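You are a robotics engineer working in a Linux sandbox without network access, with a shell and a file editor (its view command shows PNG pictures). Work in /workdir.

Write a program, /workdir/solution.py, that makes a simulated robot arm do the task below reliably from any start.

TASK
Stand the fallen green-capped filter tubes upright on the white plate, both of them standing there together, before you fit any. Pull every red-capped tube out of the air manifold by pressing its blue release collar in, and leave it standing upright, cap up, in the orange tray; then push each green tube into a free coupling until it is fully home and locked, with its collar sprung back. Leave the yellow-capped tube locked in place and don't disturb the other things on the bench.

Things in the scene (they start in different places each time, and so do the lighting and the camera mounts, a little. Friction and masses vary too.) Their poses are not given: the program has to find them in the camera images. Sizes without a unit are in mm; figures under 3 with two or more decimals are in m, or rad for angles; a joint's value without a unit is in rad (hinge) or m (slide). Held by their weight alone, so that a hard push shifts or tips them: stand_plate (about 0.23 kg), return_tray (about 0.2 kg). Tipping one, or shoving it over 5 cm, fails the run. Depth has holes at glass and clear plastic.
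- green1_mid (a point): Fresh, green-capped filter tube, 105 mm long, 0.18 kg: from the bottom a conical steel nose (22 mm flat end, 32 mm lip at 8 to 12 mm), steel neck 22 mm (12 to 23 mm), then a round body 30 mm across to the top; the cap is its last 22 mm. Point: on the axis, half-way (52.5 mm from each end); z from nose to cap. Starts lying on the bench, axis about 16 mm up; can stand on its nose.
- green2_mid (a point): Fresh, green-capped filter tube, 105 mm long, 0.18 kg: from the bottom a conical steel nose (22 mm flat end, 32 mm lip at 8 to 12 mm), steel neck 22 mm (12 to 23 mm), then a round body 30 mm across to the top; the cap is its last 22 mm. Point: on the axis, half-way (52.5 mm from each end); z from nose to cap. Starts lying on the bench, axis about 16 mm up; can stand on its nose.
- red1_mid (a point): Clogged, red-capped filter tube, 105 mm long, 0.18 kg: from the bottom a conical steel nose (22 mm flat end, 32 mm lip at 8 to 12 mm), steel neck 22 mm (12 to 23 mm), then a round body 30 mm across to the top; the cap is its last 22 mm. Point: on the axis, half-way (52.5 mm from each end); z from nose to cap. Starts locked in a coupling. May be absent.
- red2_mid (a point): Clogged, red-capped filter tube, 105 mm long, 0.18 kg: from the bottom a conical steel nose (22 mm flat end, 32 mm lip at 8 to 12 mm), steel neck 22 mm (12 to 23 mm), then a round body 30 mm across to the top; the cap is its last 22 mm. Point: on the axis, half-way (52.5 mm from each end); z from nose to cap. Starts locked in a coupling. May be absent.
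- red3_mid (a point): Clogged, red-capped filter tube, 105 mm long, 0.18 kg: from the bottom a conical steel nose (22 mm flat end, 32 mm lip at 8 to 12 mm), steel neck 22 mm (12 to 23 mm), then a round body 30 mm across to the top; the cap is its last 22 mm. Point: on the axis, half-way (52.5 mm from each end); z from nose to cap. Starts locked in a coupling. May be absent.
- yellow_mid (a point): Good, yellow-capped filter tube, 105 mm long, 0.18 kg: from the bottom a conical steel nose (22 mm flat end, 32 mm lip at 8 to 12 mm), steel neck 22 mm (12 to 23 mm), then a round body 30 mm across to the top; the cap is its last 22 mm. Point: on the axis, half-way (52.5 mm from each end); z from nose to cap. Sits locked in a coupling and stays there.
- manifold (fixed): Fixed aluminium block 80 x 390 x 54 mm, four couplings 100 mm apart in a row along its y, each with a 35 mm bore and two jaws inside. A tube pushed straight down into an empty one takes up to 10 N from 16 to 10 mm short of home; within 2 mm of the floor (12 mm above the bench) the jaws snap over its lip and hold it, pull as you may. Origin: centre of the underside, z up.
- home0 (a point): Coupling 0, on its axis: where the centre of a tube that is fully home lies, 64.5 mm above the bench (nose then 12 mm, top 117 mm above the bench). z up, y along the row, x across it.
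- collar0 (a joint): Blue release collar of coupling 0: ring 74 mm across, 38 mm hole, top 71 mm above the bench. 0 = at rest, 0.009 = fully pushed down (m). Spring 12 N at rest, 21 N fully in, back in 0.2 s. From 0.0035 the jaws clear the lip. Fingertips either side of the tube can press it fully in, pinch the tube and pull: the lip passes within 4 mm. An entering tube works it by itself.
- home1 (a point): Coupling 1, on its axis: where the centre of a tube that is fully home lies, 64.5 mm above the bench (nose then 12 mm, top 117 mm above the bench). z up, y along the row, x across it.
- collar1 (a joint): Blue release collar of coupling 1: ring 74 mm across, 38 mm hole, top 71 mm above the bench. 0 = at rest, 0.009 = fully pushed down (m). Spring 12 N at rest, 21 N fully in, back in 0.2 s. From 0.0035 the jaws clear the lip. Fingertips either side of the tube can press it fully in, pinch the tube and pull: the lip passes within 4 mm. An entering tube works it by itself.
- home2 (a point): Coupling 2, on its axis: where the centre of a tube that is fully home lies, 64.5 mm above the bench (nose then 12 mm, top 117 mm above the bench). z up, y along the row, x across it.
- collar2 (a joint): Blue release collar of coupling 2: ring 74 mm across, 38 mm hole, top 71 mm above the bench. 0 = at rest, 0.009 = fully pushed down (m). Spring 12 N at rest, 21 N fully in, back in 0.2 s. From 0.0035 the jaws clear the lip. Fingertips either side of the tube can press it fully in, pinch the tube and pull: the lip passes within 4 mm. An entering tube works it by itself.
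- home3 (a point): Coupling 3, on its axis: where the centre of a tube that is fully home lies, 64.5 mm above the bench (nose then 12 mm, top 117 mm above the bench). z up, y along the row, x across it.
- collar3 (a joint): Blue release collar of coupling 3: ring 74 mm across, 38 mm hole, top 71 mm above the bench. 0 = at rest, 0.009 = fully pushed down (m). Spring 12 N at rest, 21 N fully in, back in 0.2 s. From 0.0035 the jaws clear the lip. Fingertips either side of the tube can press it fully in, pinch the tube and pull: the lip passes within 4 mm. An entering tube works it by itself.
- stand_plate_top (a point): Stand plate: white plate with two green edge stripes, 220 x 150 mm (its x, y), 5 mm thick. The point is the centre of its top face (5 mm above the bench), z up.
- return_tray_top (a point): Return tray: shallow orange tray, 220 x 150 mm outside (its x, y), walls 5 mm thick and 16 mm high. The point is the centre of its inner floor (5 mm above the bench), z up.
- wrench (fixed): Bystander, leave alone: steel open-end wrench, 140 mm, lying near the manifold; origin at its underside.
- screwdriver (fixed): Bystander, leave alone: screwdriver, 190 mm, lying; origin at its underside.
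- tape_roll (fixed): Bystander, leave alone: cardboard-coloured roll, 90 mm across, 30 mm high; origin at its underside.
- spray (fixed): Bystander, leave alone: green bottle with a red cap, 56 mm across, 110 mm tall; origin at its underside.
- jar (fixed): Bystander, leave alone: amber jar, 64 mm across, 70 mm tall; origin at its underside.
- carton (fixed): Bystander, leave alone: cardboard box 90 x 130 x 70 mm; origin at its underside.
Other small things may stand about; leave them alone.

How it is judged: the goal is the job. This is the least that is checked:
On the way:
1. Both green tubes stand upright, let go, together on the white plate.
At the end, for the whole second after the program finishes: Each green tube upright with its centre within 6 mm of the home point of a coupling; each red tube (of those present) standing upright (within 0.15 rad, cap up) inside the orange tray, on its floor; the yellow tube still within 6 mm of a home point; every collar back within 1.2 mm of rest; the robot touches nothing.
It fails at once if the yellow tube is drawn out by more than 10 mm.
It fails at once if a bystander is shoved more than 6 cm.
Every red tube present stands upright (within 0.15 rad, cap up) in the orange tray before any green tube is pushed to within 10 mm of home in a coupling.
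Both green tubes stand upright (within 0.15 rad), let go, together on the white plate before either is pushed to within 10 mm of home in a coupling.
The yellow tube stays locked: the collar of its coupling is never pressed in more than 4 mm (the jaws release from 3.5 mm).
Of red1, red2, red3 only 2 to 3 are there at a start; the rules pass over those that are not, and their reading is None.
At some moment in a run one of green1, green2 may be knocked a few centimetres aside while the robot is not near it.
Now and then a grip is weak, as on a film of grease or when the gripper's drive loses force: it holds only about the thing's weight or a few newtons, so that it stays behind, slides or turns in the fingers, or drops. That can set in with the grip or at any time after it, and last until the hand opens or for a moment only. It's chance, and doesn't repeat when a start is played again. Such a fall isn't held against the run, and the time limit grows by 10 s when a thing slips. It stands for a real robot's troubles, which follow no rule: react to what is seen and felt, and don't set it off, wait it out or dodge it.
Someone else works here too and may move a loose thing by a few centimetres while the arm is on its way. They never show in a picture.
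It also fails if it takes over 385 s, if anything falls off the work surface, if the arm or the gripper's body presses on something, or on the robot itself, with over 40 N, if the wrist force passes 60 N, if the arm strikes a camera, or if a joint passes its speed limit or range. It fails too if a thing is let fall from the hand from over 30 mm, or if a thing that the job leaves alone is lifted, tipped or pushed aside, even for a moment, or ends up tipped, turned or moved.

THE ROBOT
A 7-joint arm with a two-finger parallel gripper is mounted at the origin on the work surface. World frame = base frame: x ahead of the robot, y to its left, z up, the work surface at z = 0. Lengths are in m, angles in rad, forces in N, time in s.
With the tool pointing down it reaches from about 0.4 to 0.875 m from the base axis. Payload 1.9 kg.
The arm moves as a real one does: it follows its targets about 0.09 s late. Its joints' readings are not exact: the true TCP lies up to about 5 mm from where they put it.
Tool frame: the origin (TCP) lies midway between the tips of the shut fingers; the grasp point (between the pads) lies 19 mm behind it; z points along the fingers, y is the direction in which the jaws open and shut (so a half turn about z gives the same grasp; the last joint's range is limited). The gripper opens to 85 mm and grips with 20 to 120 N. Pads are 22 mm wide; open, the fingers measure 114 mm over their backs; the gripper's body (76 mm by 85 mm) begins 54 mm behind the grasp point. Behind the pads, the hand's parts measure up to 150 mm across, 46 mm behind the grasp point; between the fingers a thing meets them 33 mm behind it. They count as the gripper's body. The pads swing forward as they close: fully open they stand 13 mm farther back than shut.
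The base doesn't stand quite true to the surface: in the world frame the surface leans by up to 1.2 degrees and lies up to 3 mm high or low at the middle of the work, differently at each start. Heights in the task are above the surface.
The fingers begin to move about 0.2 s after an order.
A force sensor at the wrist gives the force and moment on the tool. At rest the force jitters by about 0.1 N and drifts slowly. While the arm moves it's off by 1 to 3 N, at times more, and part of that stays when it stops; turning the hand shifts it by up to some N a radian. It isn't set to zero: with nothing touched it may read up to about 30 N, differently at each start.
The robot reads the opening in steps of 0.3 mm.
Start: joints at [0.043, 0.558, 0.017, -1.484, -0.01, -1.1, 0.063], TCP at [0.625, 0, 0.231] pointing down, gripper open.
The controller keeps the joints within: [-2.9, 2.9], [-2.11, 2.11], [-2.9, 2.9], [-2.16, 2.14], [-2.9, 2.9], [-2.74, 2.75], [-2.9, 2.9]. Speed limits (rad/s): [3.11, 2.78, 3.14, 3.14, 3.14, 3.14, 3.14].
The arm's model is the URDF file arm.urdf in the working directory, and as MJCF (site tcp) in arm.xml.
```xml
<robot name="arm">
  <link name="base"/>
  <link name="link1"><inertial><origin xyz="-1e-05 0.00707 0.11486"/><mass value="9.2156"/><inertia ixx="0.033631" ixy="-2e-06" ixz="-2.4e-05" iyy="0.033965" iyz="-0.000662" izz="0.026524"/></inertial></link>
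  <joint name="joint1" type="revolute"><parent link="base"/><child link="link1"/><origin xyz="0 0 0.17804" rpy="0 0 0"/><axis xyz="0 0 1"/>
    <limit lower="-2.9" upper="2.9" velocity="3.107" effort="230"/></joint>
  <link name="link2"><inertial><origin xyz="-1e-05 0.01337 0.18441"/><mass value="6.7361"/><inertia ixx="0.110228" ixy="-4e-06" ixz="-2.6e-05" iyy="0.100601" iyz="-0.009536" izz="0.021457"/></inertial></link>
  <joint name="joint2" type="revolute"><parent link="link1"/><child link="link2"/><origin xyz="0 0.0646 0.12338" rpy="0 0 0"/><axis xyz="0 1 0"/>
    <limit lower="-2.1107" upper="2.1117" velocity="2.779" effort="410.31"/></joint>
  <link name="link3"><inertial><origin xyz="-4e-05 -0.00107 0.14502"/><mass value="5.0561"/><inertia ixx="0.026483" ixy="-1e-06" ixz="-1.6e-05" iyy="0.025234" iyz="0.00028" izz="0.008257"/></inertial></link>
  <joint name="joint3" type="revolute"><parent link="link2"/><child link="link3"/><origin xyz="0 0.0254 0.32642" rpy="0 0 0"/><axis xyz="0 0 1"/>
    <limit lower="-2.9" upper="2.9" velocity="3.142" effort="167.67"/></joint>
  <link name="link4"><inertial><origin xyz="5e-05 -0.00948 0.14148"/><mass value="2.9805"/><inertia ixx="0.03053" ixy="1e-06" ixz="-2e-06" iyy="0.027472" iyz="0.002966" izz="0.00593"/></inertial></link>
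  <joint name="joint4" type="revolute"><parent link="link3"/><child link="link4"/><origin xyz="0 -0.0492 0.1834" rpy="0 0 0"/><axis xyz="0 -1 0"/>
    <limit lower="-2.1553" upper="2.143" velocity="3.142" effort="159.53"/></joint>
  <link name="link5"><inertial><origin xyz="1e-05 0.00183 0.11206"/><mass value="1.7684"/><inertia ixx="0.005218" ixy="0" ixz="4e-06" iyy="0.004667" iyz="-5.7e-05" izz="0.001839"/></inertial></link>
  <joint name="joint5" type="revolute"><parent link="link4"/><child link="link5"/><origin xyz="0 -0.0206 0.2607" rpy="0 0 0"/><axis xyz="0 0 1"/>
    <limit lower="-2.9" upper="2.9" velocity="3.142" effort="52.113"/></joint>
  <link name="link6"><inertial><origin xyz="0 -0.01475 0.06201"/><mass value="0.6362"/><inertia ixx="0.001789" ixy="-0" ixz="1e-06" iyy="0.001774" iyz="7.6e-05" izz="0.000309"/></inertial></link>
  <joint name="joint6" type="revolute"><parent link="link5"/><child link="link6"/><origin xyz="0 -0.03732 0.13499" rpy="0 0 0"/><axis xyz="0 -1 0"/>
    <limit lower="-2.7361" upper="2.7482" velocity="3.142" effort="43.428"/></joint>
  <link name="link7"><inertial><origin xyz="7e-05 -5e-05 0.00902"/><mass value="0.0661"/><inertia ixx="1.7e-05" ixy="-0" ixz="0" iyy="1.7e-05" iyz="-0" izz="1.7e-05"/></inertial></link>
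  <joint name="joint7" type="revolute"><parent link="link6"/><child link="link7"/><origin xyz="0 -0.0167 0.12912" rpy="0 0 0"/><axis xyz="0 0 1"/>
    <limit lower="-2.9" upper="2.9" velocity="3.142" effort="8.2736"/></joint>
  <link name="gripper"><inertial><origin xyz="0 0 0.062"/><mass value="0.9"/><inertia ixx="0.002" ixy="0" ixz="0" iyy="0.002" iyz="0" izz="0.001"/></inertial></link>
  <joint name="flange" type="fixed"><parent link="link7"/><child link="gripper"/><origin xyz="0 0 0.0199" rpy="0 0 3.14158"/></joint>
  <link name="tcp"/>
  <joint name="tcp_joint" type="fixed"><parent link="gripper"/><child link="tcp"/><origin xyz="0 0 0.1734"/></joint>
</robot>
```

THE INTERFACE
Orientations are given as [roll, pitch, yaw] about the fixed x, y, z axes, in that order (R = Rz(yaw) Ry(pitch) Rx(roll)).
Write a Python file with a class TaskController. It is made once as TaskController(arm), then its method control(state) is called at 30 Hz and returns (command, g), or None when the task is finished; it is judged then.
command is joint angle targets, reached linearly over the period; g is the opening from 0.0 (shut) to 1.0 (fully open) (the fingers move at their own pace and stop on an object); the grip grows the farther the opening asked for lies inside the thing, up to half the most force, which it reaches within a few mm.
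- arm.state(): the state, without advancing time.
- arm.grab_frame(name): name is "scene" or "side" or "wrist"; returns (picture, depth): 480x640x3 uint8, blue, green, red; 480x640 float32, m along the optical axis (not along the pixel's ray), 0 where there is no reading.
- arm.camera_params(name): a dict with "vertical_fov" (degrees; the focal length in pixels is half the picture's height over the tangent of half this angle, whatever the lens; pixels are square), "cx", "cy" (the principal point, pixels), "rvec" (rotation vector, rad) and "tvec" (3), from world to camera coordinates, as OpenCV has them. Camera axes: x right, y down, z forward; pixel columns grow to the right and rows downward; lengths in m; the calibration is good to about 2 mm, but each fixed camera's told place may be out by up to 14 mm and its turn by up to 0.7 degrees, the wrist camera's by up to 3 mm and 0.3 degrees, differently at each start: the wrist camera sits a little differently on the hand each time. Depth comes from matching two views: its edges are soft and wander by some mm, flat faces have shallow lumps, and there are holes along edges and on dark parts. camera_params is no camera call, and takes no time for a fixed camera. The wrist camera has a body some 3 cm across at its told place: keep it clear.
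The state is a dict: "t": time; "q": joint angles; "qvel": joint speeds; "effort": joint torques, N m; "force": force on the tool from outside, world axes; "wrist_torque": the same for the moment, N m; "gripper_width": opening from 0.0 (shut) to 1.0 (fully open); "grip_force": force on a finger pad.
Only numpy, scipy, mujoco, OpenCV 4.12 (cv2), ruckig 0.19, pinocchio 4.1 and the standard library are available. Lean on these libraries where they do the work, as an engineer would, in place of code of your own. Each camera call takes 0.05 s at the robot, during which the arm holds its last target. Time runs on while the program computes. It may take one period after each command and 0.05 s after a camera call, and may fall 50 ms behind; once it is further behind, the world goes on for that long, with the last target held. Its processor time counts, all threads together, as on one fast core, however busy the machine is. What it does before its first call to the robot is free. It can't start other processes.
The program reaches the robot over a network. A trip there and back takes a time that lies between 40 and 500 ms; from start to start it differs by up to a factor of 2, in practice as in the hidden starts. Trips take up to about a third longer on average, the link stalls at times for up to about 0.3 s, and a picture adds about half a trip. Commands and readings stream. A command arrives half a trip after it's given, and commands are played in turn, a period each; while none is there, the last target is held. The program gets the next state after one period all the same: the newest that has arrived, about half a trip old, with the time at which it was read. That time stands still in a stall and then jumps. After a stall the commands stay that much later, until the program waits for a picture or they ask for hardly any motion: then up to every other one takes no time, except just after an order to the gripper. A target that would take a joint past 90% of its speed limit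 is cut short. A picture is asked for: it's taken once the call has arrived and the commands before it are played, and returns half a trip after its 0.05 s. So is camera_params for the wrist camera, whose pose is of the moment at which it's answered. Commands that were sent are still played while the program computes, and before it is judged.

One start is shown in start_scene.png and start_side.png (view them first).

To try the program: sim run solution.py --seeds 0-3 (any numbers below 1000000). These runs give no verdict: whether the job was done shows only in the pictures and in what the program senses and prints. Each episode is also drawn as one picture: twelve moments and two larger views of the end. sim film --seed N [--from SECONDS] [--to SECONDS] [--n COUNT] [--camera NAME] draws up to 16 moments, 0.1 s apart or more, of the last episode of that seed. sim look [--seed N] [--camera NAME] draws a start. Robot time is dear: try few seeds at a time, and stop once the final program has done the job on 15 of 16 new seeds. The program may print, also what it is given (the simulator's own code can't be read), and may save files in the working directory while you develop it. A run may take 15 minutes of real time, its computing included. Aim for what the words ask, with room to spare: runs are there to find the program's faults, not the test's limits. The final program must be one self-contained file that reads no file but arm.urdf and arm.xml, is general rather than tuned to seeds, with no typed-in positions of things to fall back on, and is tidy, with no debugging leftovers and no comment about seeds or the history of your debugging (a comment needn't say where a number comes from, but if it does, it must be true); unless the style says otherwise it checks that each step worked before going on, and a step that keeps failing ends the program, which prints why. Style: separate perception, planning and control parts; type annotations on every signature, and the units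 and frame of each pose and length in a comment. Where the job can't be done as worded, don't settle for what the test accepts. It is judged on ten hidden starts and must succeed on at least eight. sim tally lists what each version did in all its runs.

View /workdir/start_scene.png

View /workdir/start_side.png

```bash
cd /workdir; ls -la; cat arm.xml; sim --help; nproc; python3 --version
```

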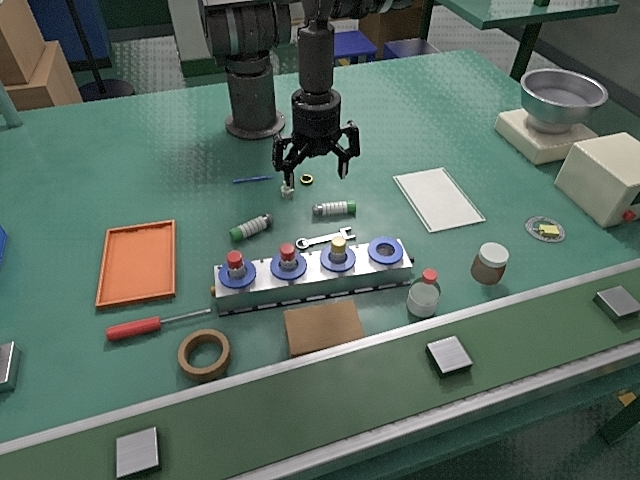

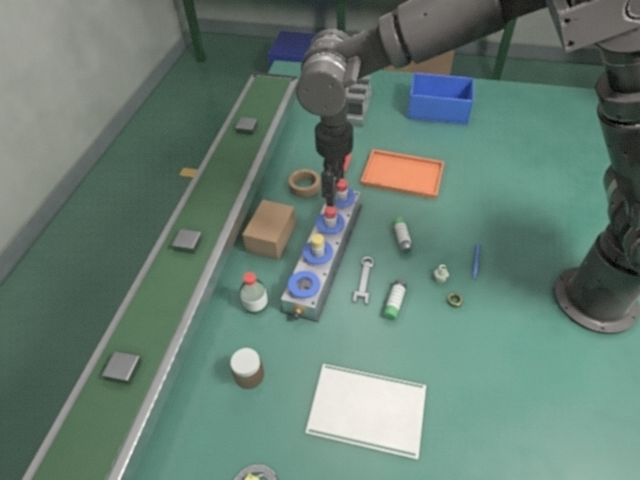

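```text
total 864
drwxr-xr-x  3 agent agent   4096 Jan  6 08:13 .
drwxr-xr-x 23 root  root    4096 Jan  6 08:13 ..
-rw-r--r--  1 agent agent   3485 Jan  1  1970 arm.urdf
-rw-r--r--  1 agent agent   2421 Jan  1  1970 arm.xml
drwxr-xr-x  2 agent agent   4096 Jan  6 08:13 pics
-rw-r--r--  1 agent agent 482186 Jan  1  1970 start_scene.png
-rw-r--r--  1 agent agent 378736 Jan  1  1970 start_side.png
<mujoco model="arm">
  <compiler angle="radian" eulerseq="XYZ"/>
  <worldbody>
    <body name="link1" pos="0 0 0.17804" euler="0 0 0">
      <joint name="joint1" axis="0 0 1" range="-2.9 2.9" armature="7.27"/>
      <inertial pos="-1e-05 0.00707 0.11486" mass="9.2156" fullinertia="0.033631 0.033965 0.026524 -2e-06 -2.4e-05 -0.000662"/>
      <body name="link2" pos="0 0.0646 0.12338" euler="0 0 0">
        <joint name="joint2" axis="0 1 0" range="-2.1107 2.1117" armature="19.7"/>
        <inertial pos="-1e-05 0.01337 0.18441" mass="6.7361" fullinertia="0.110228 0.100601 0.021457 -4e-06 -2.6e-05 -0.009536"/>
        <body name="link3" pos="0 0.0254 0.32642" euler="0 0 0">
          <joint name="joint3" axis="0 0 1" range="-2.9 2.9" armature="4.04"/>
          <inertial pos="-4e-05 -0.00107 0.14502" mass="5.0561" fullinertia="0.026483 0.025234 0.008257 -1e-06 -1.6e-05 0.00028"/>
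          <body name="link4" pos="0 -0.0492 0.1834" euler="0 0 0">
            <joint name="joint4" axis="0 -1 0" range="-2.1553 2.143" armature="2.44"/>
            <inertial pos="5e-05 -0.00948 0.14148" mass="2.9805" fullinertia="0.03053 0.027472 0.00593 1e-06 -2e-06 0.002966"/>
            <body name="link5" pos="0 -0.0206 0.2607" euler="0 0 0">
              <joint name="joint5" axis="0 0 1" range="-2.9 2.9" armature="0.251"/>
              <inertial pos="1e-05 0.00183 0.11206" mass="1.7684" fullinertia="0.005218 0.004667 0.001839 0 4e-06 -5.7e-05"/>
              <body name="link6" pos="0 -0.03732 0.13499" euler="0 0 0">
                <joint name="joint6" axis="0 -1 0" range="-2.7361 2.7482" armature="0.235"/>
                <inertial pos="0 -0.01475 0.06201" mass="0.6362" fullinertia="0.001789 0.001774 0.000309 -0 1e-06 7.6e-05"/>
                <body name="link7" pos="0 -0.0167 0.12912" euler="0 0 0">
                  <joint name="joint7" axis="0 0 1" range="-2.9 2.9" armature="0.0186"/>
                  <inertial pos="7e-05 -5e-05 0.00902" mass="0.0661" fullinertia="1.7e-05 1.7e-05 1.7e-05 -0 0 -0"/>
                  <body name="gripper" pos="0 0 0.0199" euler="0 0 3.14158">
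                    <inertial pos="0 0 0.062" mass="0.9" diaginertia="0.002 0.002 0.001"/>
                    <site name="tcp" pos="0 0 0.1734"/>
                  </body>
                </body>
              </body>
            </body>
          </body>
        </body>
      </body>
    </body>
  </worldbody>
</mujoco>usage: sim [-h] {run,look,film,tally} ...

positional arguments:
  {run,look,film,tally}

options:
  -h, --help            show this help message and exit
4
Python 3.13.15
```

```bash
cd /workdir; for c in run look film tally; do sim $c --help; done; ls pics; for s in 1 2 3 4 5 6; do sim look --seed $s; done; sim look --seed 1 --camera wrist; ls pics
```

```text
usage: sim run [-h] [--seeds SEEDS] [--film] program

positional arguments:
  program

options:
  -h, --help     show this help message and exit
  --seeds SEEDS
  --film
usage: sim look [-h] [--seed SEED] [--camera CAMERA]

options:
  -h, --help       show this help message and exit
  --seed SEED
  --camera CAMERA
usage: sim film [-h] [--seed SEED] [--from START] [--to STOP] [--n N]
                [--camera CAMERA]

options:
  -h, --help       show this help message and exit
  --seed SEED
  --from START
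  --to STOP
  --n N
  --camera CAMERA
usage: sim tally [-h] [program]

positional arguments:
  program

options:
  -h, --help  show this help message and exit
picture: /workdir/pics/look_1.png
picture: /workdir/pics/look_2.png
picture: /workdir/pics/look_3.png
picture: /workdir/pics/look_4.png
picture: /workdir/pics/look_5.png
picture: /workdir/pics/look_6.png
picture: /workdir/pics/look_7.png
look_1.png
look_2.png
look_3.png
look_4.png
look_5.png
look_6.png
look_7.png
```

```bash
cd /workdir; python3 -c "
import cv2,numpy as np
I=[cv2.imread(f'pics/look_{i}.png') for i in range(1,8)]
print([i.shape for i in I])
cv2.imwrite('m.png',np.vstack([np.hstack(I[0:2]),np.hstack(I[2:4]),np.hstack(I[4:6])]))"
```

View /workdir/m.png

View /workdir/pics/look_7.png

```text
[(480, 640, 3), (480, 640, 3), (480, 640, 3), (480, 640, 3), (480, 640, 3), (480, 640, 3), (480, 640, 3)]
```

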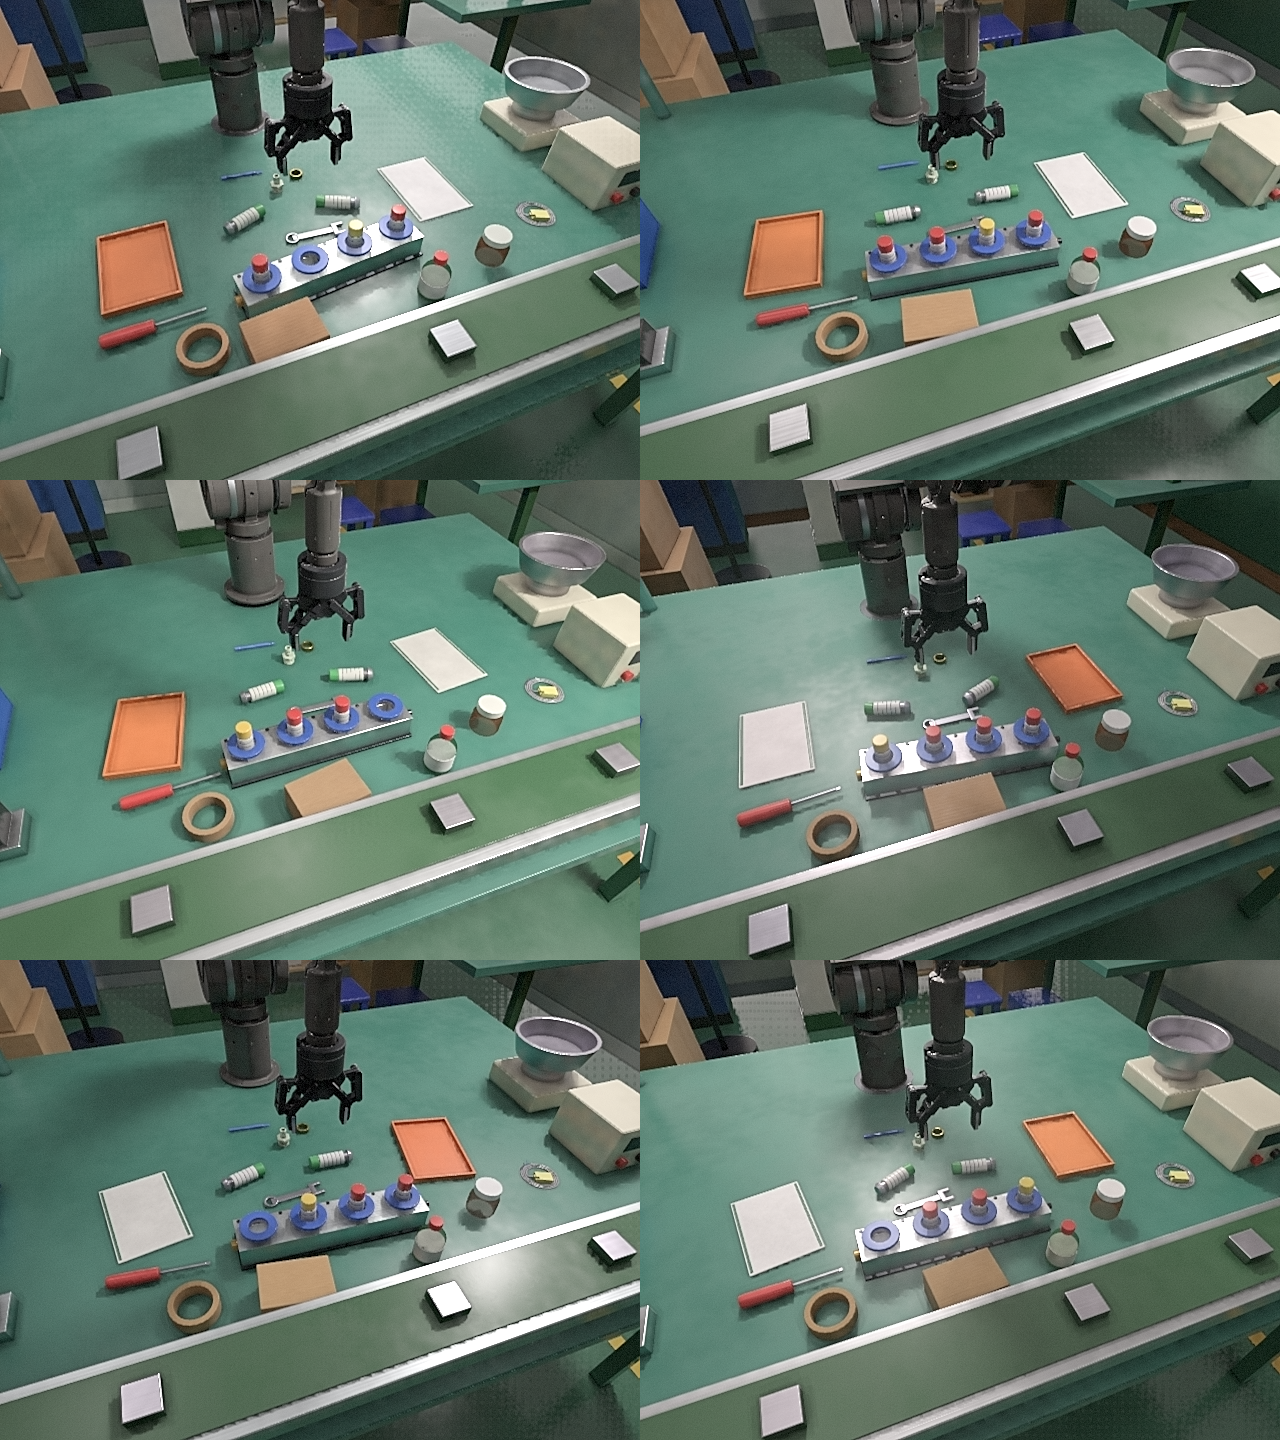

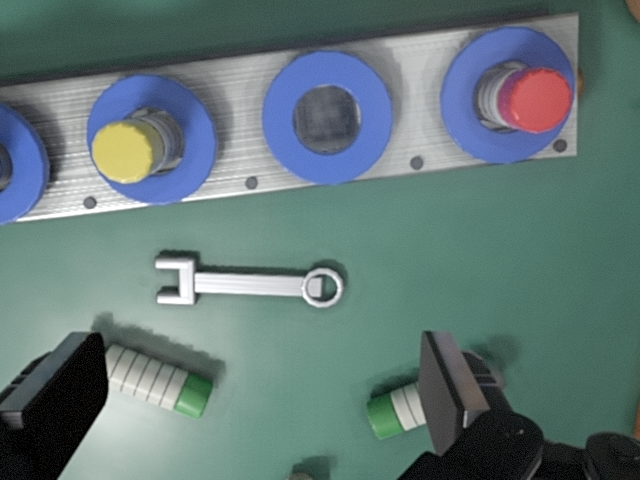

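```bash
mkdir -p /workdir/dev /workdir/data; cd /workdir; cat > dev/probe.py <<'E'
import numpy as np, pinocchio as pin, pickle, time, cv2
from scipy.spatial.transform import Rotation as Rot
M=pin.buildModelFromUrdf('arm.urdf');D=M.createData();F=M.getFrameId('tcp')
def fk(q):
    pin.framesForwardKinematics(M,D,q);return D.oMf[F].homogeneous.copy()
def ik(T,q):
    q=q.copy()
    for i in range(100):
        C=fk(q);e=np.r_[T[:3,3]-C[:3,3],pin.log3(T[:3,:3]@C[:3,:3].T)]
        J=pin.computeFrameJacobian(M,D,q,F,pin.LOCAL_WORLD_ALIGNED)
        d=J.T@np.linalg.solve(J@J.T+1e-4*np.eye(6),e);q+=d*min(1,.2/(abs(d).max()+1e-9))
    return q
class TaskController:
    def __init__(s,arm):
        s.arm=arm;s.g=s.run();s.out={};s.log=[]
    def control(s,st):
        s.st=st;s.log.append(dict(st))
        return next(s.g,None)
    def shot(s,n,cam='wrist'):
        t=s.st['t'];im,d=s.arm.grab_frame(cam);p=s.arm.camera_params(cam)
        s.out[n]=dict(im=im,d=d,p=p,q=np.array(s.arm.state()['q']),w=s.st['gripper_width'])
        print(n,t,s.arm.state()['t'],np.round(s.st['force'],2))
    def go(s,p,yaw,g=1.,dur=2.):
        T=np.eye(4);T[:3,:3]=Rot.from_euler('z',yaw).as_matrix()@s.R0;T[:3,3]=p
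        q1=ik(T,s.q);q0=s.q;n=int(dur*30)
        for i in range(n+25):
            u=min(1,(i+1)/n);u=u**3*(10-15*u+6*u*u);s.q=q0+(q1-q0)*u
            s.log[-1]['cmd']=s.q
            yield s.q,g
    def run(s):
        s.q=np.array(s.st['q']);s.R0=fk(s.q)[:3,:3];print(fk(s.q))
        for c in('scene','side','wrist'):s.shot(c,c)
        yield s.q,1.
        for n,(p,y,g) in enumerate([([.55,0,.40],0,1),([.5,.33,.35],0,1),([.5,-.33,.35],0,1),([.45,0,.2],0,1),([.63,0,.22],0,.45),([.68,0,.22],1.57,0.),([.68,0,.22],-1.57,1)]):
            yield from s.go(p,y,g,2.5)
            s.shot(f'w{n}')
            if n==1:s.shot('scene2','scene');s.shot('side2','side')
        s.out['log']=s.log
        pickle.dump(s.out,open(f'data/probe_{int(time.time())}.pkl','wb'))
E
time sim run dev/probe.py --seeds 1; ls data pics
```

```text
seed 1: ran (32.74 s)
  peaks (forces smoothed over 0.04 s; joint_speed as a share of its limit): {'wrist_N': 1.07, 'joint_speed': 0.65}
  printed:
    [[ 9.99998694e-01  1.32379008e-05 -1.61599015e-03  6.24667462e-01]
     [ 1.32893092e-05 -9.99999999e-01  3.18016007e-05  6.98299964e-05]
     [-1.61598973e-03 -3.18230346e-05 -9.99998694e-01  2.30413408e-01]
     [ 0.00000000e+00  0.00000000e+00  0.00000000e+00  1.00000000e+00]]
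    scene 0.0 0.3333 [  1.74 -10.71  -4.9 ]
    side 0.0 0.8167 [  1.74 -10.71  -4.9 ]
    wrist 0.0 1.575 [  1.74 -10.71  -4.9 ]
    w0 4.9417 5.7167 [  1.92 -10.46  -5.07]
    w1 9.05 9.825 [  1.71 -10.66  -4.87]
    scene2 9.05 10.3 [  1.71 -10.66  -4.87]
    side2 9.05 10.7833 [  1.71 -10.66  -4.87]
    w2 14.1167 14.8833 [  1.91 -10.62  -5.09]
    w3 18.2167 18.9833 [  1.85 -10.51  -4.75]
    w4 22.3167 23.0833 [  1.82 -10.7   -4.86]
    w5 26.4167 27.1917 [  1.77 -10.04  -4.94]
    w6 30.525 31.3 [  1.27 -10.5   -4.98]
seed 1 drawn, picture: /workdir/pics/film_1_1.png
1 run
data:
probe_1799223389.pkl

pics:
film_1_1.png
look_1.png
look_2.png
look_3.png
look_4.png
look_5.png
look_6.png
look_7.png

real	0m34.383s
user	0m0.028s
sys	0m0.005s
```

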